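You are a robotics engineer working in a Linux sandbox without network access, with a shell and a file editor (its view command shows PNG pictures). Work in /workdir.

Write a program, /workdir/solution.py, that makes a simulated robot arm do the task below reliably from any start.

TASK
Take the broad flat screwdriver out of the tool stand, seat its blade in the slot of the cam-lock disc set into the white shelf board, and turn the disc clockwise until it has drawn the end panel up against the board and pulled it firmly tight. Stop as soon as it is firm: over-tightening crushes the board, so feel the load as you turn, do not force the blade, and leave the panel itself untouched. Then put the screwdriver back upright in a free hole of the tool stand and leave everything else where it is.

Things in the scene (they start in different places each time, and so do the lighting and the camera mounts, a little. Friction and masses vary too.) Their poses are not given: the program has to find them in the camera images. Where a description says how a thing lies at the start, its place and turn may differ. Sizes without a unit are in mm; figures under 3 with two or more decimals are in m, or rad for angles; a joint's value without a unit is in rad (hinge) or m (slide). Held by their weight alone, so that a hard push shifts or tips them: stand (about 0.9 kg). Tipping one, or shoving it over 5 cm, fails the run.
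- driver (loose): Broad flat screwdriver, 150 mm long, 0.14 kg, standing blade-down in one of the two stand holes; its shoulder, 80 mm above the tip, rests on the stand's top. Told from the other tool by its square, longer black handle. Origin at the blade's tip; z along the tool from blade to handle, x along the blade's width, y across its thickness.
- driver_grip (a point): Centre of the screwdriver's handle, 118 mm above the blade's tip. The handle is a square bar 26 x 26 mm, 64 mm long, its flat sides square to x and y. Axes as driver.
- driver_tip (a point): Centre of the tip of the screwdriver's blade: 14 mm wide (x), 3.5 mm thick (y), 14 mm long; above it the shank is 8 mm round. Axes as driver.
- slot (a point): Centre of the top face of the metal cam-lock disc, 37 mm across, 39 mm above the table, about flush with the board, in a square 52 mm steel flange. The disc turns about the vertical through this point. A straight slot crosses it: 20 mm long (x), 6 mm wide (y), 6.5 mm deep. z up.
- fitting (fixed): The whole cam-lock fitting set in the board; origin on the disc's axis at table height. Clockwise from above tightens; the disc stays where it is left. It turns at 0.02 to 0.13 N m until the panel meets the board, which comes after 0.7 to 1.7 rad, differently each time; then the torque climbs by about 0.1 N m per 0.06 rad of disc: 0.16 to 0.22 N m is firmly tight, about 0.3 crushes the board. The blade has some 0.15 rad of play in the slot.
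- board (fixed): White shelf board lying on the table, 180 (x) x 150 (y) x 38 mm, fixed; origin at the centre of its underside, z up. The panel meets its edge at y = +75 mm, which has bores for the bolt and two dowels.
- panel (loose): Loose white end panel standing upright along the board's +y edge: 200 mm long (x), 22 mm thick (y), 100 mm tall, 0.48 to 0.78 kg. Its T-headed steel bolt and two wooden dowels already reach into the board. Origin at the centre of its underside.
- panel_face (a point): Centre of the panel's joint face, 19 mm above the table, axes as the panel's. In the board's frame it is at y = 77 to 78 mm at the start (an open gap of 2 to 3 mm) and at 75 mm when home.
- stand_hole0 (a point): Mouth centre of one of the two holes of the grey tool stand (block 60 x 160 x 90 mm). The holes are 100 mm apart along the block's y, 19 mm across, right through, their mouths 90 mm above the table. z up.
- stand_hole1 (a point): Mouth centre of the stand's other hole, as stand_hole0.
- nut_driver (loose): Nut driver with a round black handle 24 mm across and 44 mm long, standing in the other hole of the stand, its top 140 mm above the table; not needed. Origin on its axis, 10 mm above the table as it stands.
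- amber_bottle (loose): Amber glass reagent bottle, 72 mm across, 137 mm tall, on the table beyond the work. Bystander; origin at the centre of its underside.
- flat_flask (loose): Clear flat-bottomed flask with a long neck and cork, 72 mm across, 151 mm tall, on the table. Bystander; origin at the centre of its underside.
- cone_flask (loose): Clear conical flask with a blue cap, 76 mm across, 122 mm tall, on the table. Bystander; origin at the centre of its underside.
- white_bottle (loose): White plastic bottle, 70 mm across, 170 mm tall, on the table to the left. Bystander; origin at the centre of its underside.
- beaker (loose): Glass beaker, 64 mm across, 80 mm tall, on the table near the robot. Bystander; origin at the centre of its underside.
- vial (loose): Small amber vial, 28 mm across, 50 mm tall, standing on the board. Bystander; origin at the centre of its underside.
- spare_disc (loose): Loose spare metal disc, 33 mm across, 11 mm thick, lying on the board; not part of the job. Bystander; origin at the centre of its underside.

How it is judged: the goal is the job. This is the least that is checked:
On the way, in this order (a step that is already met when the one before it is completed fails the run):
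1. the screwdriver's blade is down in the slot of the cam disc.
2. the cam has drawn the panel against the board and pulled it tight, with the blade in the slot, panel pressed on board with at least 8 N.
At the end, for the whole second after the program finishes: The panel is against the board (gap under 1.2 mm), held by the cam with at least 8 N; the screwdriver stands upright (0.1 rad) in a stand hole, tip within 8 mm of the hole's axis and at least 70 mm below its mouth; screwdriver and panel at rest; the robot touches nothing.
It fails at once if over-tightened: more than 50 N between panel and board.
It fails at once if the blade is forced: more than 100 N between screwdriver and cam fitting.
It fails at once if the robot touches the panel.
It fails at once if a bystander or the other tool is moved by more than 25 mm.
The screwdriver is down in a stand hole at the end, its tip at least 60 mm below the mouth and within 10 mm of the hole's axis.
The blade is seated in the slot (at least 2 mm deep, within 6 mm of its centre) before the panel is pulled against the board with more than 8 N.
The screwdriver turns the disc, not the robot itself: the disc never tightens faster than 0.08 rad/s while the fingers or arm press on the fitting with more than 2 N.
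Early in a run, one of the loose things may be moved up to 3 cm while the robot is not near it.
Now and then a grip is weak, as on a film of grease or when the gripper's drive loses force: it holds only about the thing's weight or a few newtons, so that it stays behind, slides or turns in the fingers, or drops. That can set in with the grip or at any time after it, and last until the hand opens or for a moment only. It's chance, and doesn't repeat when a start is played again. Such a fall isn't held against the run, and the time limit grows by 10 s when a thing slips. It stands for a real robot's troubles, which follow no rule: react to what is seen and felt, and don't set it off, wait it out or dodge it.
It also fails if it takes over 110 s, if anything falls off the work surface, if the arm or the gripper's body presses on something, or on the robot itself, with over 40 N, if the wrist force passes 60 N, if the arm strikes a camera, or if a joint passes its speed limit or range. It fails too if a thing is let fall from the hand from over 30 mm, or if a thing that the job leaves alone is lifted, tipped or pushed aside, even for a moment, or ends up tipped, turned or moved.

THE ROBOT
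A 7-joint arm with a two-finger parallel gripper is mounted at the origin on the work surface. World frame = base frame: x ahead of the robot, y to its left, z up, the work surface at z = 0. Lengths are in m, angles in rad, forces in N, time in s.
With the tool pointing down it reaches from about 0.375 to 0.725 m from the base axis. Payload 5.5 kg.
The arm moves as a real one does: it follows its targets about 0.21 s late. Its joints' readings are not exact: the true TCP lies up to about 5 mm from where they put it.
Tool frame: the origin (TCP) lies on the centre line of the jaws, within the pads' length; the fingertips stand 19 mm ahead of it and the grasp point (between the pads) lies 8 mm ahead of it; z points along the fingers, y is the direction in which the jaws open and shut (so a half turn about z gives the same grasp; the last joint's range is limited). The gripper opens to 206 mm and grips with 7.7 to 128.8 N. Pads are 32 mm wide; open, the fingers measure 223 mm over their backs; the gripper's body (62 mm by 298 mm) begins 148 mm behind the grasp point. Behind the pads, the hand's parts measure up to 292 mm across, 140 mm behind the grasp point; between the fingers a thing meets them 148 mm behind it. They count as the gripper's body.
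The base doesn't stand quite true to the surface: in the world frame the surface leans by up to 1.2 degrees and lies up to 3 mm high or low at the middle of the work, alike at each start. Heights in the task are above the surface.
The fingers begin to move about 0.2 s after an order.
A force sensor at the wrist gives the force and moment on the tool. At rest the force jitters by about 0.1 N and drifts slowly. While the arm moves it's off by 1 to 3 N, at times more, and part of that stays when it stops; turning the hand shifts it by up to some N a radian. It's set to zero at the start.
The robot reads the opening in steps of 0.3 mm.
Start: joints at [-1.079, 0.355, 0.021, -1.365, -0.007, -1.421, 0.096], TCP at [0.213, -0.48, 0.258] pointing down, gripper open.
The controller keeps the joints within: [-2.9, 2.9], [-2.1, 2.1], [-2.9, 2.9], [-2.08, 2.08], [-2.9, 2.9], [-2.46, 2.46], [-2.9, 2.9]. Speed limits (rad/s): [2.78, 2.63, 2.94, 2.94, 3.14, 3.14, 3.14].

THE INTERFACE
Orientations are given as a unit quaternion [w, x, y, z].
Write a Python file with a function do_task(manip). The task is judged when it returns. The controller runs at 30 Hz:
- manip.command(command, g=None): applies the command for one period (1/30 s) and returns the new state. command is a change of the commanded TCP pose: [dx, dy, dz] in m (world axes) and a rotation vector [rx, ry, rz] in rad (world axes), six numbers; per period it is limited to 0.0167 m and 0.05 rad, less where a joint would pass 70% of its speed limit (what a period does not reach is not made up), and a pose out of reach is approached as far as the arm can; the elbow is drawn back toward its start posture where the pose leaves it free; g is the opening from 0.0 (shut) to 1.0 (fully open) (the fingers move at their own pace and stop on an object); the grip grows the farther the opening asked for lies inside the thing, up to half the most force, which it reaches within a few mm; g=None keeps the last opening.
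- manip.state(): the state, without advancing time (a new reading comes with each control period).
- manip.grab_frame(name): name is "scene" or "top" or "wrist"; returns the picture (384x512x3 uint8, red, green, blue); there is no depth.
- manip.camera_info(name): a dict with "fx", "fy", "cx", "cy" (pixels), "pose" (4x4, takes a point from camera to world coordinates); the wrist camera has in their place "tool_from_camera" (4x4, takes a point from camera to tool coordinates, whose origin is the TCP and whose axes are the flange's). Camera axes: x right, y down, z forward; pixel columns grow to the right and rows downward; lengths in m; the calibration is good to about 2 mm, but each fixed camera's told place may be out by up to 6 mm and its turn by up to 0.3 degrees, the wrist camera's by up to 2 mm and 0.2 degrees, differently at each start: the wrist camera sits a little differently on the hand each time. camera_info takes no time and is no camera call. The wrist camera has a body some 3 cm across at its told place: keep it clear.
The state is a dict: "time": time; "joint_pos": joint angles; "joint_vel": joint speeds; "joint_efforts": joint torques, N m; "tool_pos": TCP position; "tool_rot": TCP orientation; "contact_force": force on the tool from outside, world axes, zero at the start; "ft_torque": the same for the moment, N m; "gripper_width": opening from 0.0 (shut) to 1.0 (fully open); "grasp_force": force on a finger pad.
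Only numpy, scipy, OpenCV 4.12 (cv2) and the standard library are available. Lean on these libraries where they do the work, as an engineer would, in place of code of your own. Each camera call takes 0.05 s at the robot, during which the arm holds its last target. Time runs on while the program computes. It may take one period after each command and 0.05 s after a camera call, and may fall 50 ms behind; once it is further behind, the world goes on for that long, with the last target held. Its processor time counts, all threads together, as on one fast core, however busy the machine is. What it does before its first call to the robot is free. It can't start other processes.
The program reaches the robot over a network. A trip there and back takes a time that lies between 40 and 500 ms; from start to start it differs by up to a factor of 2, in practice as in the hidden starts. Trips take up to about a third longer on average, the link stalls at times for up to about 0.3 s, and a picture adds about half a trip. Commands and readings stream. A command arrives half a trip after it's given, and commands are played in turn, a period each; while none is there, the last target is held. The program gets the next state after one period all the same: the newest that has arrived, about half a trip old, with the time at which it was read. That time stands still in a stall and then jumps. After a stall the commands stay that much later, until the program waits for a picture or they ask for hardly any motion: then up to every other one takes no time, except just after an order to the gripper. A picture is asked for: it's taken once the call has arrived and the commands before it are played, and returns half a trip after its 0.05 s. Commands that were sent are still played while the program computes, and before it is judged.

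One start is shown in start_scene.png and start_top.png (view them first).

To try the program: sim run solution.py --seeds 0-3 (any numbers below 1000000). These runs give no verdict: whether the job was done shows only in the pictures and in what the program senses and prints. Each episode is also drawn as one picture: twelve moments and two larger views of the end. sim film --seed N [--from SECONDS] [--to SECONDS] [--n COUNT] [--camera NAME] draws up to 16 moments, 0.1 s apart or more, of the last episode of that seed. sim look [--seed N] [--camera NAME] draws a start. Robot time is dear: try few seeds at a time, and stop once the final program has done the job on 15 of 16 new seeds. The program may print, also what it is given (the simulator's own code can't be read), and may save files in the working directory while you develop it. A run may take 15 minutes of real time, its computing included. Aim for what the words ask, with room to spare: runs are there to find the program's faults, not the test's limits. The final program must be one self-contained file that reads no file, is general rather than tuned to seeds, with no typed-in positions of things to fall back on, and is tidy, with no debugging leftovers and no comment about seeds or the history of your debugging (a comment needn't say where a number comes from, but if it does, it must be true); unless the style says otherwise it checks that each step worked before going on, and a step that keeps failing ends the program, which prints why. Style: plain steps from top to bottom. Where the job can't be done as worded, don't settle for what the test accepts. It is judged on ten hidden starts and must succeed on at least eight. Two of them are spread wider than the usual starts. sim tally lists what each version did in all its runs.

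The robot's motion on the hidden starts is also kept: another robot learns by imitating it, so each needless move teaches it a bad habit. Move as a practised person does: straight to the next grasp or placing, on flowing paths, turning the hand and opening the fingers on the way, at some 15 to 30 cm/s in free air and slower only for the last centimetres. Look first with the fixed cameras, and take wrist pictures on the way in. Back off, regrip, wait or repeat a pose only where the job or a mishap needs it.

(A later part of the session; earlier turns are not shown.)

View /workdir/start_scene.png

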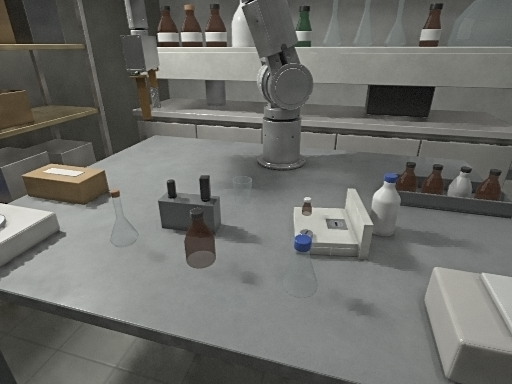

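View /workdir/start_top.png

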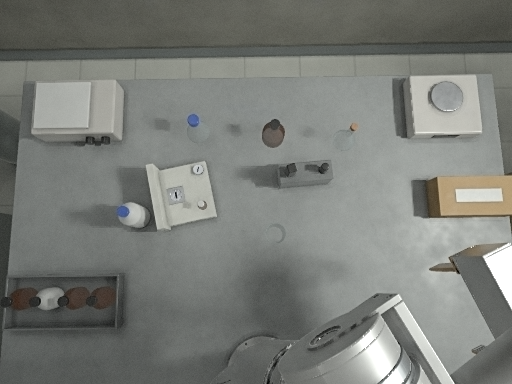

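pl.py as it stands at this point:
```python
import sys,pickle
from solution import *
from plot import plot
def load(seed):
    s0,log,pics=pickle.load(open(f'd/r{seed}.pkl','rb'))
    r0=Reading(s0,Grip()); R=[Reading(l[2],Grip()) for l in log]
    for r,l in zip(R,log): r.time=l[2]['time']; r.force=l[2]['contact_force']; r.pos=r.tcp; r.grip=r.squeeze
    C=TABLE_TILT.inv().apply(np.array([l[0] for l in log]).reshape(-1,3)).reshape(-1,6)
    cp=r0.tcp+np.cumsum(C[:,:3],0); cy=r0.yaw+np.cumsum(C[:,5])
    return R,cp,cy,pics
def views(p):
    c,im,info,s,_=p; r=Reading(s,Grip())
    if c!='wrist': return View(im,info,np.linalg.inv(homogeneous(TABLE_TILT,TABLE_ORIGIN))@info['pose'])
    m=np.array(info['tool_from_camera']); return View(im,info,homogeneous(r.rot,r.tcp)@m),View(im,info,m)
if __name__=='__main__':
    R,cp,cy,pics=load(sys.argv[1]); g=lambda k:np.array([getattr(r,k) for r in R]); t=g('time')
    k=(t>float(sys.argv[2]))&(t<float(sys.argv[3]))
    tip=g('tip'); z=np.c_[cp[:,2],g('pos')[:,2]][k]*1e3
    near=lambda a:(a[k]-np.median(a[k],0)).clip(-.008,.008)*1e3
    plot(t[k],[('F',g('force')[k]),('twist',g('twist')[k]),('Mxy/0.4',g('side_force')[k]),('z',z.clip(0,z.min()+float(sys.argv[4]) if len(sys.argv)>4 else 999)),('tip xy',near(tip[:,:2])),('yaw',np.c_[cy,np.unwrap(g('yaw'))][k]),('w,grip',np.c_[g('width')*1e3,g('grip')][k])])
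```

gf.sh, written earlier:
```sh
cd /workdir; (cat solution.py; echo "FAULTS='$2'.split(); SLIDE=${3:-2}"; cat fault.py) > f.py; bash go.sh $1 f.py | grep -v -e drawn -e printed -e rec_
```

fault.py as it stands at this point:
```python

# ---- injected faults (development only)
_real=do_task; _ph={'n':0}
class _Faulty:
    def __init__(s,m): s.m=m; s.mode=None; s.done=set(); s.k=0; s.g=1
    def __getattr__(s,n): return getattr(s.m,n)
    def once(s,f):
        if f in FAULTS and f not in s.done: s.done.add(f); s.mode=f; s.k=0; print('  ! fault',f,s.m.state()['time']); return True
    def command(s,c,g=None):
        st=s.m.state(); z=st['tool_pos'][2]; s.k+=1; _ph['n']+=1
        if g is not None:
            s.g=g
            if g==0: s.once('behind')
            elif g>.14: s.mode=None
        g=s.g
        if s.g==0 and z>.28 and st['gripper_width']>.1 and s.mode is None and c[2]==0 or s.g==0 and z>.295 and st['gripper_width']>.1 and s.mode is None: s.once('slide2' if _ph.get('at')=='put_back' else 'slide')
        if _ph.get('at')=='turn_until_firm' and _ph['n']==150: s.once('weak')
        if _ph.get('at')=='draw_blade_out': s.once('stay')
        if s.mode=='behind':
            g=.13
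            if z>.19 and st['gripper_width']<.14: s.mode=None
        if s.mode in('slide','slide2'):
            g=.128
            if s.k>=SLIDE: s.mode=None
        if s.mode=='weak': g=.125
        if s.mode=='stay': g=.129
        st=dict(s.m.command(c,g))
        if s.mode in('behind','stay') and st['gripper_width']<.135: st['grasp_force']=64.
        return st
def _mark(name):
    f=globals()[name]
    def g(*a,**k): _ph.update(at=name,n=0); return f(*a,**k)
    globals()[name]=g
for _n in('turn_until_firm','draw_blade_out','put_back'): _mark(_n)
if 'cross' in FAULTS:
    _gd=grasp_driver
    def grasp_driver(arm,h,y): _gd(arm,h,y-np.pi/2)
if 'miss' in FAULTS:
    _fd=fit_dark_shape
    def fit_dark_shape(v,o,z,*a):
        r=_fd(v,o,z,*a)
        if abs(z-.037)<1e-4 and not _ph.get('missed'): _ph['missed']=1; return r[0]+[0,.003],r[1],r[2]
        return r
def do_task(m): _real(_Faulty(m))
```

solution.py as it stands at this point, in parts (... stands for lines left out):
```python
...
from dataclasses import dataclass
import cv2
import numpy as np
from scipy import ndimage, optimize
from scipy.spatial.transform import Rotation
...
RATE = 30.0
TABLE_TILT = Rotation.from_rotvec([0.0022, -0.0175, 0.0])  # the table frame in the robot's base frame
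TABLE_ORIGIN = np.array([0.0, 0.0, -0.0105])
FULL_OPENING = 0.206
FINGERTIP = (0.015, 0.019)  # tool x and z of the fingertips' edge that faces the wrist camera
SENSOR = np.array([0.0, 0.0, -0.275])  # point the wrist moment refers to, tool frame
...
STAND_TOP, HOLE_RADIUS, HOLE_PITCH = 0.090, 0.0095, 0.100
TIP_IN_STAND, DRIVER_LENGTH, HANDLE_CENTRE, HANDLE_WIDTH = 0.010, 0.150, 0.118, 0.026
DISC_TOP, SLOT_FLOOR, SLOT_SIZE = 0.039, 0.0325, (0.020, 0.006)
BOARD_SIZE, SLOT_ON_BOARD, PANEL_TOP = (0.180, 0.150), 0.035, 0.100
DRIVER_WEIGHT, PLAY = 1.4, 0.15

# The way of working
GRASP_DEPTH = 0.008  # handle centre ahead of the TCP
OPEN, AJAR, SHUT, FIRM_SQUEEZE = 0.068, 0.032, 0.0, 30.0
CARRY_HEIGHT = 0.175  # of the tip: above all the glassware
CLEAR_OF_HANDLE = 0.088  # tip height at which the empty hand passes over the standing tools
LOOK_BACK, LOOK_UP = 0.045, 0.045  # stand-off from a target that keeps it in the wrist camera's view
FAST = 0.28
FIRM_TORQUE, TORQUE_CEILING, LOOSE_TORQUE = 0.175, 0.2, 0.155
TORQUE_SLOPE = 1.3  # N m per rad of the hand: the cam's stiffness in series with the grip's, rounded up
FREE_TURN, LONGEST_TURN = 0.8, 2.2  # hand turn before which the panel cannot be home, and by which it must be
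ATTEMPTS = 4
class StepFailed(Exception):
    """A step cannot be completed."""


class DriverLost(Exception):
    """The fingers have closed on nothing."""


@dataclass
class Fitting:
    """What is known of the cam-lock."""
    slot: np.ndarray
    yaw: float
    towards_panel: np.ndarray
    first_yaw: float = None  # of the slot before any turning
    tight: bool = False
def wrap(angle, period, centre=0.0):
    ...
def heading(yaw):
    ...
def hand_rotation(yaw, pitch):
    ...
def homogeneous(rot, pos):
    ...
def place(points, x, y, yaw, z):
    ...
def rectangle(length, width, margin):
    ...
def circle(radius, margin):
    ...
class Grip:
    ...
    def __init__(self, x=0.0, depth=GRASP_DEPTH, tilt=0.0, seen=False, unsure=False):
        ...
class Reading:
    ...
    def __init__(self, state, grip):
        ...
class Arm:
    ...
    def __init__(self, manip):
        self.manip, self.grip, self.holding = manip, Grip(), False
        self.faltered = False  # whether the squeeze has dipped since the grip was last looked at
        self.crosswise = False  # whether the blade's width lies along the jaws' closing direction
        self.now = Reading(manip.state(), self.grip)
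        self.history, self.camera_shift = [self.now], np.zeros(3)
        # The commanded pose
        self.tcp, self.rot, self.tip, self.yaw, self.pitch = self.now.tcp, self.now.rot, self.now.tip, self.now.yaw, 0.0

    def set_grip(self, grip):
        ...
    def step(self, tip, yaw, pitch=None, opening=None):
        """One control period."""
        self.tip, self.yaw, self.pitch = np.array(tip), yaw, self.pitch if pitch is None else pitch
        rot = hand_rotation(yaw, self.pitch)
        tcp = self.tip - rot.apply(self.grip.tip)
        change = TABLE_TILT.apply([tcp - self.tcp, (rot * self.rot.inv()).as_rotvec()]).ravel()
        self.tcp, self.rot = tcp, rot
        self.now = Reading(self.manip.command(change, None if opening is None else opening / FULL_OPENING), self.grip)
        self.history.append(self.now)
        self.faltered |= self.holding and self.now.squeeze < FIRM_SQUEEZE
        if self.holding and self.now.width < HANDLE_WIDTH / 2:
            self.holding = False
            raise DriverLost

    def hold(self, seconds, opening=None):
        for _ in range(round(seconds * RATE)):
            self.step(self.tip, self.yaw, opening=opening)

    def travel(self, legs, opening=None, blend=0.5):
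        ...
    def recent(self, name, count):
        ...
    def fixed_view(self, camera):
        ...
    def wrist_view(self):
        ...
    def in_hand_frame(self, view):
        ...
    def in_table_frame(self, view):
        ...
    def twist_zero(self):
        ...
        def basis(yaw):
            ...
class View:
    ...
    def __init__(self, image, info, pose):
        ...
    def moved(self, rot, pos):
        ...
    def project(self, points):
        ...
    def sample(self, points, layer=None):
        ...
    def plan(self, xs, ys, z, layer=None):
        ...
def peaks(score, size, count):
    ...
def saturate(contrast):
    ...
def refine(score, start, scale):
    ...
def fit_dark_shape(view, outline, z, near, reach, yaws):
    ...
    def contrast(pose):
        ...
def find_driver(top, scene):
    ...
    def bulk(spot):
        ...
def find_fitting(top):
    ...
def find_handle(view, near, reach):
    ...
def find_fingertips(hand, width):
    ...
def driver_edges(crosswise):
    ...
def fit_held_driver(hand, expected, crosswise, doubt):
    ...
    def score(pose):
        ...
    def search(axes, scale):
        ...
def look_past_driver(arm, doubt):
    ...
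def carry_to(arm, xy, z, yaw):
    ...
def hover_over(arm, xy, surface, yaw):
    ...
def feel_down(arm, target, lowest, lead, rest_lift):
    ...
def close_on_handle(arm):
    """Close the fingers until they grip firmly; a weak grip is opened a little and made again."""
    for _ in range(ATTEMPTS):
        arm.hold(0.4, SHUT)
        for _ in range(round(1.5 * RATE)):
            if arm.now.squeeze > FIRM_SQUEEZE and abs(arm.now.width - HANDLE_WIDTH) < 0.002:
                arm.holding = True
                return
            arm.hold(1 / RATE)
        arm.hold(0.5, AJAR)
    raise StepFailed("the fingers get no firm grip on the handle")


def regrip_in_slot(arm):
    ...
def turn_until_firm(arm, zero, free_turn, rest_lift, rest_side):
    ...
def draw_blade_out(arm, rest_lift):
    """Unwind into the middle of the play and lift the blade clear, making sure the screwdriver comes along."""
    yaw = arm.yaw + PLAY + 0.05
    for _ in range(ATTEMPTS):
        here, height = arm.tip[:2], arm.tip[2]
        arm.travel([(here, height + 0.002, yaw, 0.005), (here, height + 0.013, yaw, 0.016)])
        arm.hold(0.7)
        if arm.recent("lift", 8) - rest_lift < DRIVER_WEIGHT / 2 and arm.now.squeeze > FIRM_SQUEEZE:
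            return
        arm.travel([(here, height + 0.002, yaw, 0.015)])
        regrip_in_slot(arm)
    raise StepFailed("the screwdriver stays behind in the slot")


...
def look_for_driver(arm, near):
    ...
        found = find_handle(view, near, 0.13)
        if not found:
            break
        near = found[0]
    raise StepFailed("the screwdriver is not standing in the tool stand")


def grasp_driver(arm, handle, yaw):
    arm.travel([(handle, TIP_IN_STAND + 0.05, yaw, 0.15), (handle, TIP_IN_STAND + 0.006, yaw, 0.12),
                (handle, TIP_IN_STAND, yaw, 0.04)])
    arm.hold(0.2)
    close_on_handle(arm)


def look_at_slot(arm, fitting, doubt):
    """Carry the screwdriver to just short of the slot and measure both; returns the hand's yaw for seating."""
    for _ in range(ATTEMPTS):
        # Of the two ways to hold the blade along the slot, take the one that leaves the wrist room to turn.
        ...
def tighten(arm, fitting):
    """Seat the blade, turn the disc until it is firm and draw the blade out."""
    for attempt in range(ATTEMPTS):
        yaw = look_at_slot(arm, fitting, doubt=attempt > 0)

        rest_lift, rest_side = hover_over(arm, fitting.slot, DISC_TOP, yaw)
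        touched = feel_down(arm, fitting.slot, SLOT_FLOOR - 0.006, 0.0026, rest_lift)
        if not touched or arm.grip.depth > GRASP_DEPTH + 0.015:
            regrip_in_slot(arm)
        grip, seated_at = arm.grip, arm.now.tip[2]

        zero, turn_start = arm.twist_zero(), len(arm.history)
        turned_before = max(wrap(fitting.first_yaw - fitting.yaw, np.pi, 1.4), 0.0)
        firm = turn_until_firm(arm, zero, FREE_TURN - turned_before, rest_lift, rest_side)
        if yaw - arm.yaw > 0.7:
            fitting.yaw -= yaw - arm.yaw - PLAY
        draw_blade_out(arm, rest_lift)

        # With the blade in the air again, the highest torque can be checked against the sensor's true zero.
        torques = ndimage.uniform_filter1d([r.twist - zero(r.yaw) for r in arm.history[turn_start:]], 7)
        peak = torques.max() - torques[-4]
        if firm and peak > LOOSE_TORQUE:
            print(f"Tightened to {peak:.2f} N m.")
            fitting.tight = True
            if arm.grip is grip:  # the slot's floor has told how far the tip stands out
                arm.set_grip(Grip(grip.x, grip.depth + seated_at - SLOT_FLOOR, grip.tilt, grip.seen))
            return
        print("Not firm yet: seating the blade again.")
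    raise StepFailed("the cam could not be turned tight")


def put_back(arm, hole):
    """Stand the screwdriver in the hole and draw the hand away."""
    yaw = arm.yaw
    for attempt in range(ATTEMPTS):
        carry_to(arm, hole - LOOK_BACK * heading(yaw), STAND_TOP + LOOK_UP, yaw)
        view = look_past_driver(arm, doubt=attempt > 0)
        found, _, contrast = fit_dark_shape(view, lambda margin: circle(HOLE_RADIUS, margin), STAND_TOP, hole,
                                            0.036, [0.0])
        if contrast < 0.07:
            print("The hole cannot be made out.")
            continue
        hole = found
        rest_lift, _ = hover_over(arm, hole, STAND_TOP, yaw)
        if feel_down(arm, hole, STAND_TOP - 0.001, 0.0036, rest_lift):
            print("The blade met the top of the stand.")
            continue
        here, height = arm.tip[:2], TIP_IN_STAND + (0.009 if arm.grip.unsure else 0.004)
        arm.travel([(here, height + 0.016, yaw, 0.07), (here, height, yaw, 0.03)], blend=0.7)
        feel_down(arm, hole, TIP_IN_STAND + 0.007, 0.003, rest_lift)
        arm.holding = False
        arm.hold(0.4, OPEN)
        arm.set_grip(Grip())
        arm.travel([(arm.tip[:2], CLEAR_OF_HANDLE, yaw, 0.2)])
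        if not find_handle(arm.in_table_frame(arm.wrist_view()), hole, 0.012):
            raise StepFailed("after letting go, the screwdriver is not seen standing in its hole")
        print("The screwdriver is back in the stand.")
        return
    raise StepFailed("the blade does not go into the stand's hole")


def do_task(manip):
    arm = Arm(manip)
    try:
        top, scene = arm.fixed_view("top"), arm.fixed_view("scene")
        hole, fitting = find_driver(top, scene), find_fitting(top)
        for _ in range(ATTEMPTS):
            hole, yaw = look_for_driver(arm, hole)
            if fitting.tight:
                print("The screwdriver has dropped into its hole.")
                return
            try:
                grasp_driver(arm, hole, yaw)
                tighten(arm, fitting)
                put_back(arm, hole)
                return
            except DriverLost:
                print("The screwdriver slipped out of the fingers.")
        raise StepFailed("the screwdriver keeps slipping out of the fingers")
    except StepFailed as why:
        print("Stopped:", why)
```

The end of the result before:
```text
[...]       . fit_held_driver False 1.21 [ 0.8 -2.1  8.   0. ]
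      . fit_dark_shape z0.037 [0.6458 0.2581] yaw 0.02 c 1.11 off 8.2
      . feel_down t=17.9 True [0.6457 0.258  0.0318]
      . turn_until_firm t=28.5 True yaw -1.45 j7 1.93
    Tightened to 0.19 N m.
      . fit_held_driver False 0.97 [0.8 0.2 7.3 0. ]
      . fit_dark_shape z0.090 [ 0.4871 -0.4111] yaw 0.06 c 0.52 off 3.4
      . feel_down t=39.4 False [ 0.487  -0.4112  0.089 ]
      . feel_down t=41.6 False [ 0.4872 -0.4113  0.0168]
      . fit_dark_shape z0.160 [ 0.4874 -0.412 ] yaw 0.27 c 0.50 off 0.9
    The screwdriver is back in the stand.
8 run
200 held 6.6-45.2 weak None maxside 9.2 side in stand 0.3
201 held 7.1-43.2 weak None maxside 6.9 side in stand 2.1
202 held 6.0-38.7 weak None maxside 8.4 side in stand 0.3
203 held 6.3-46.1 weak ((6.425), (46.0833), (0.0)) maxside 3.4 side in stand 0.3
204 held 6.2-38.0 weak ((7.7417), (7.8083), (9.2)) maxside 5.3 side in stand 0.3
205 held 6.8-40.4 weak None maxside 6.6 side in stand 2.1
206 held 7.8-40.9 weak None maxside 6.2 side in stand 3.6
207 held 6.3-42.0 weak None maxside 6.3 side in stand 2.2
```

```bash
cd /workdir; python3 pl.py 203 5 48 999; cp m.png m2.png; python3 pl.py 201 16 35 15
```

View /workdir/m2.png

View /workdir/m.png

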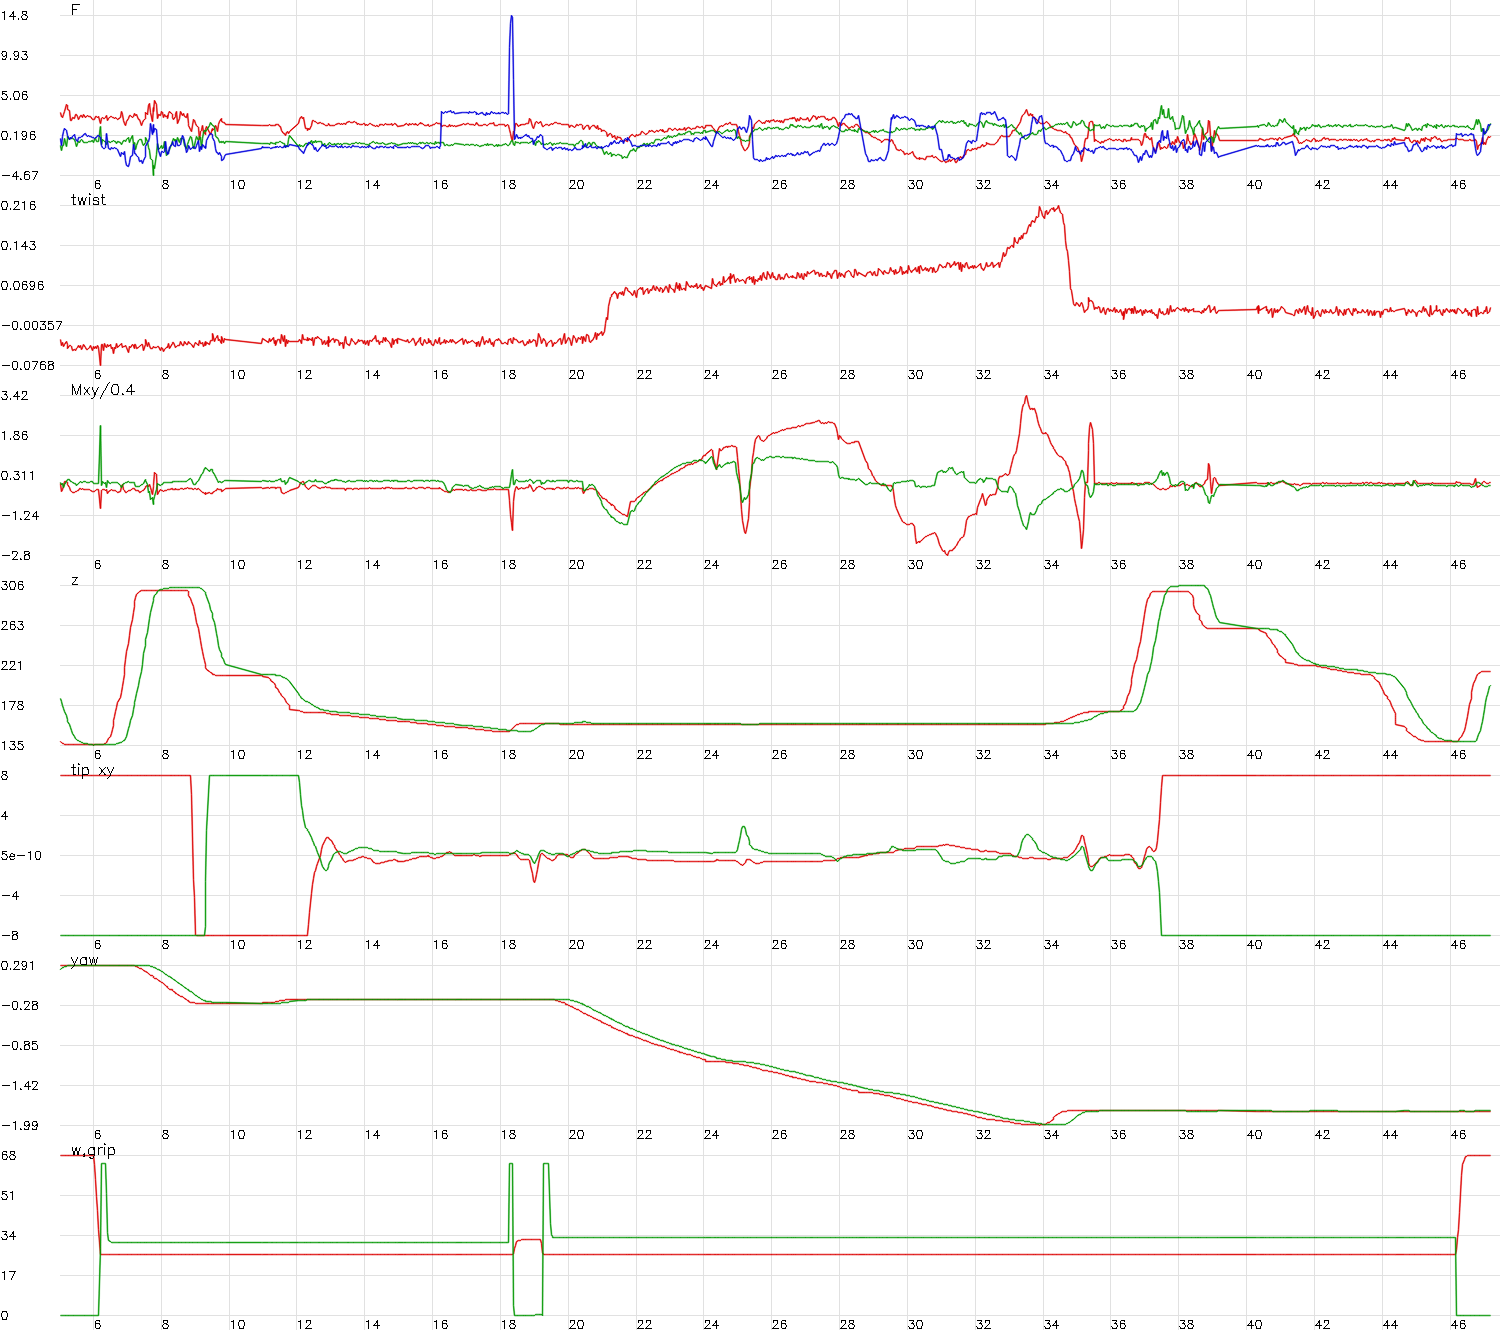

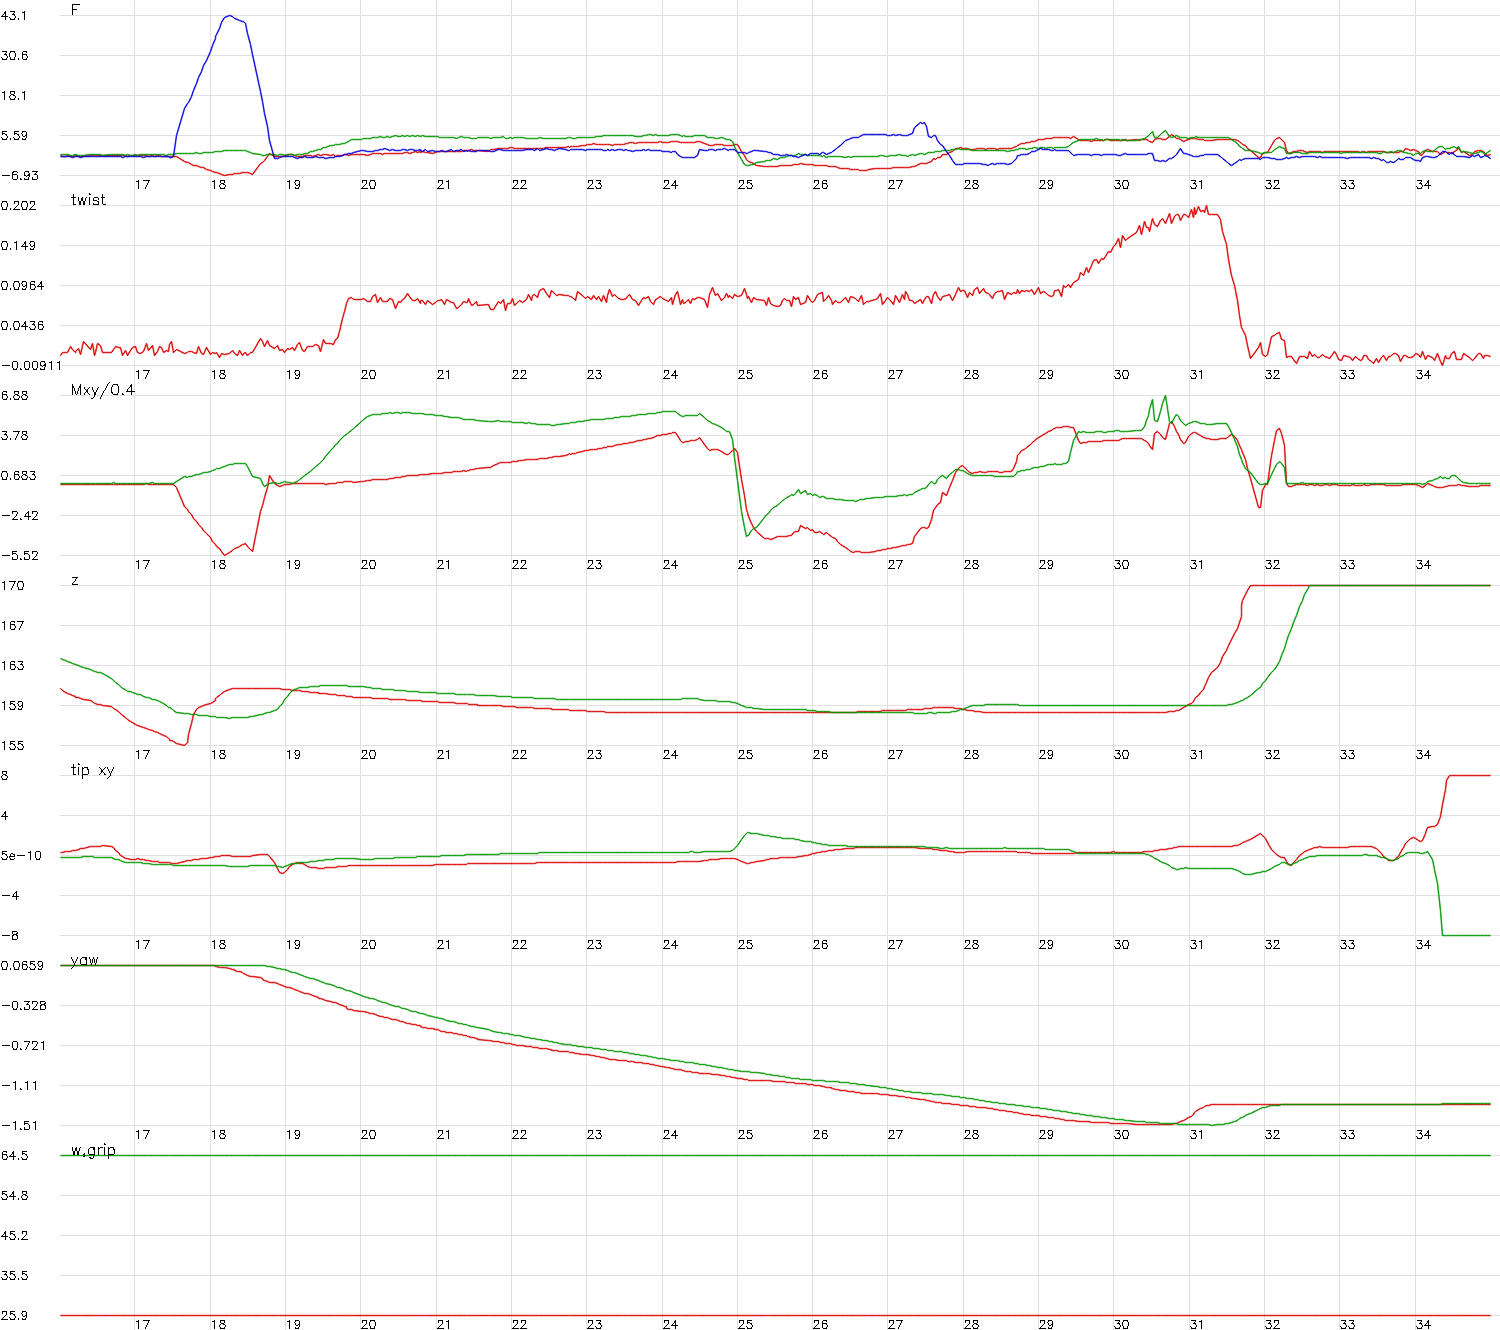

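```bash
cd /workdir; python3 - <<'E'
s=open('/workdir/solution.py').read()
def rep(a,b):
    global s
    assert s.count(a)==1,a
    s=s.replace(a,b)
rep("0.068, 0.032, 0.0, 30.0","0.068, 0.032, 0.0, 50.0")
rep('''@dataclass
class Fitting''','''class GripWeak(Exception):
    """The squeeze has faded while the screwdriver can still be set down again in its hole."""


@dataclass
class Fitting''')
rep('''        self.crosswise = False''','''        self.can_set_down = False  # whether the lift out of the stand can still be taken back
        self.crosswise = False''')
rep('''            raise DriverLost
''','''            raise DriverLost
        self.can_set_down &= self.tip[2] < STAND_TOP
        if self.can_set_down and self.faltered:
            self.holding = self.can_set_down = False
            raise GripWeak
''')
rep('''def grasp_driver(arm, handle, yaw):
    arm.travel([(handle, TIP_IN_STAND + 0.05, yaw, 0.15), (handle, TIP_IN_STAND + 0.006, yaw, 0.12),
                (handle, TIP_IN_STAND, yaw, 0.04)])
    arm.hold(0.2)
    close_on_handle(arm)
''','''def reach_for_handle(arm, handle, yaw):
    arm.travel([(handle, TIP_IN_STAND + 0.05, yaw, 0.15), (handle, TIP_IN_STAND + 0.006, yaw, 0.12),
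                (handle, TIP_IN_STAND, yaw, 0.04)])
    arm.hold(0.2)


def set_down_again(arm, handle, yaw):
    arm.travel([(handle, TIP_IN_STAND + 0.003, yaw, 0.06)])
    arm.hold(0.3, AJAR)
    arm.travel([(handle, TIP_IN_STAND, yaw, 0.04)], blend=0.3)
''')
rep('''                arm.holding = True
''','''                arm.holding, arm.faltered = True, False
''')
rep('''    for _ in range(ATTEMPTS):
        here, height = arm.tip[:2], arm.tip[2]
''','''    for tries_left in reversed(range(ATTEMPTS)):
        here, height = arm.tip[:2], arm.tip[2]
''')
rep('''        if arm.recent("lift", 8) - rest_lift < DRIVER_WEIGHT / 2 and arm.now.squeeze > FIRM_SQUEEZE:
''','''        came_along = arm.recent("lift", 8) - rest_lift < DRIVER_WEIGHT / 2
        if came_along and (arm.now.squeeze > FIRM_SQUEEZE or not tries_left):
''')
rep('''        touched = feel_down(arm, fitting.slot, SLOT_FLOOR - 0.006, 0.0026, rest_lift)
''','''        touched = (feel_down(arm, fitting.slot, SLOT_FLOOR + 0.0025, 0.0026, rest_lift)
                   or feel_down(arm, fitting.slot, SLOT_FLOOR - 0.005, 0.0015, rest_lift))
''')
rep("STAND_TOP - 0.001, 0.0036","STAND_TOP - 0.001, 0.0032")
a=s.index("        for _ in range(ATTEMPTS):\n            hole, yaw = look"); b=s.index('        raise StepFailed("the screwdriver keeps')
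s=s[:a]+'''        hole, yaw = look_for_driver(arm, hole)
        reach_for_handle(arm, hole, yaw)
        for tries_left in reversed(range(ATTEMPTS + 1)):
            try:
                close_on_handle(arm)
                arm.can_set_down = tries_left > 1
                tighten(arm, fitting)
                put_back(arm, hole)
                return
            except GripWeak:
                print("Weak grip: setting the screwdriver down to grip it again.")
                set_down_again(arm, hole, yaw)
            except DriverLost:
                print("The screwdriver slipped out of the fingers.")
                hole, yaw = look_for_driver(arm, hole)
                if fitting.tight:
                    print("It has dropped into its hole.")
                    return
                reach_for_handle(arm, hole, yaw)
'''+s[b:]
rep('''            self.holding = False
            raise DriverLost''','''            self.holding = self.can_set_down = False
            raise DriverLost''')
open('/workdir/solution.py','w').write(s)
f=open('/workdir/fault.py').read()
f=f.replace("grasp_driver","reach_for_handle").replace("        if s.mode=='weak': g=.125","        if s.g==0 and st['grasp_force']>60 and s.mode is None: s.once('early')\n        if s.mode in('weak','early'): g=.125")
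open('/workdir/fault.py','w').write(f)
E
bash gf.sh 21 "early"; bash gf.sh 22 "behind stay"
```

```text
seed 21: ran (48.63 s, 0.35 s of it while the program computed)
  peaks (forces smoothed over 0.04 s; joint_speed as a share of its limit): {'wrist_N': 15.56, 'joint_speed': 0.24}
      . fit_dark_shape z0.039 [0.6115 0.2147] yaw -0.39 c 0.50 off 4.8
      . fit_dark_shape z0.160 [ 0.4317 -0.2252] yaw -0.15 c 0.39 off 0.9
      ! fault early 6.225
    Weak grip: setting the screwdriver down to grip it again.
      . fit_held_driver False 0.99 [ 0.2 -0.5  8.   0. ]
      . fit_held_driver True 0.90 [ 0.2 -0.7  8.   0. ]
      . fit_dark_shape z0.037 [0.6068 0.209 ] yaw -0.30 c 1.04 off 7.4
      . feel_down t=19.0 False [0.6065 0.2091 0.035 ]
      . feel_down t=19.4 True [0.6067 0.209  0.0329]
      . turn_until_firm t=32.2 True yaw -2.17 j7 2.57
    Tightened to 0.22 N m.
      . fit_held_driver False 1.29 [0.2 0.1 8.4 0. ]
      . fit_dark_shape z0.090 [ 0.433  -0.2253] yaw -0.04 c 0.41 off 1.3
      . feel_down t=42.4 False [ 0.4332 -0.2259  0.0888]
      . feel_down t=44.6 False [ 0.4331 -0.2257  0.0169]
      . fit_dark_shape z0.160 [ 0.4327 -0.2259] yaw -0.40 c 0.58 off 0.7
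    The screwdriver is back in the stand.
1 run
seed 22: ran (60.26 s, 0.47 s of it while the program computed)
  peaks (forces smoothed over 0.04 s; joint_speed as a share of its limit): {'wrist_N': 42.95, 'joint_speed': 0.21}
      . fit_dark_shape z0.039 [0.4572 0.0655] yaw 0.07 c 0.65 off 5.9
      . fit_dark_shape z0.160 [ 0.4942 -0.3376] yaw -0.21 c 0.35 off 14.9
      ! fault behind 5.3583
    The screwdriver slipped out of the fingers.
      . fit_dark_shape z0.160 [ 0.4947 -0.3372] yaw -0.21 c 0.40 off 0.6
      . fit_held_driver False 1.00 [-1.6 -0.4  8.   0. ]
      . fit_held_driver True 0.90 [-1.7 -0.4  8.   0. ]
      . fit_dark_shape z0.037 [0.4592 0.0682] yaw 0.06 c 1.36 off 3.4
      . feel_down t=24.0 False [0.4593 0.0682 0.0349]
      . feel_down t=25.2 True [0.4585 0.0679 0.0319]
      . turn_until_firm t=38.8 True yaw -1.79 j7 1.97
      ! fault stay 38.75
    Poor grip: gripping again in the slot.
    Tightened to 0.21 N m.
      . fit_held_driver False 0.93 [-1.   0.1  8.   0. ]
      . fit_held_driver True 0.80 [-0.9  0.1  8.   0. ]
      . fit_dark_shape z0.090 [ 0.4948 -0.3364] yaw -0.11 c 0.49 off 0.8
      . feel_down t=54.0 False [ 0.495  -0.3366  0.089 ]
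      . feel_down t=56.3 False [ 0.4947 -0.3365  0.0164]
      . fit_dark_shape z0.160 [ 0.4945 -0.337 ] yaw -0.01 c 0.38 off 0.6
    The screwdriver is back in the stand.
1 run
```

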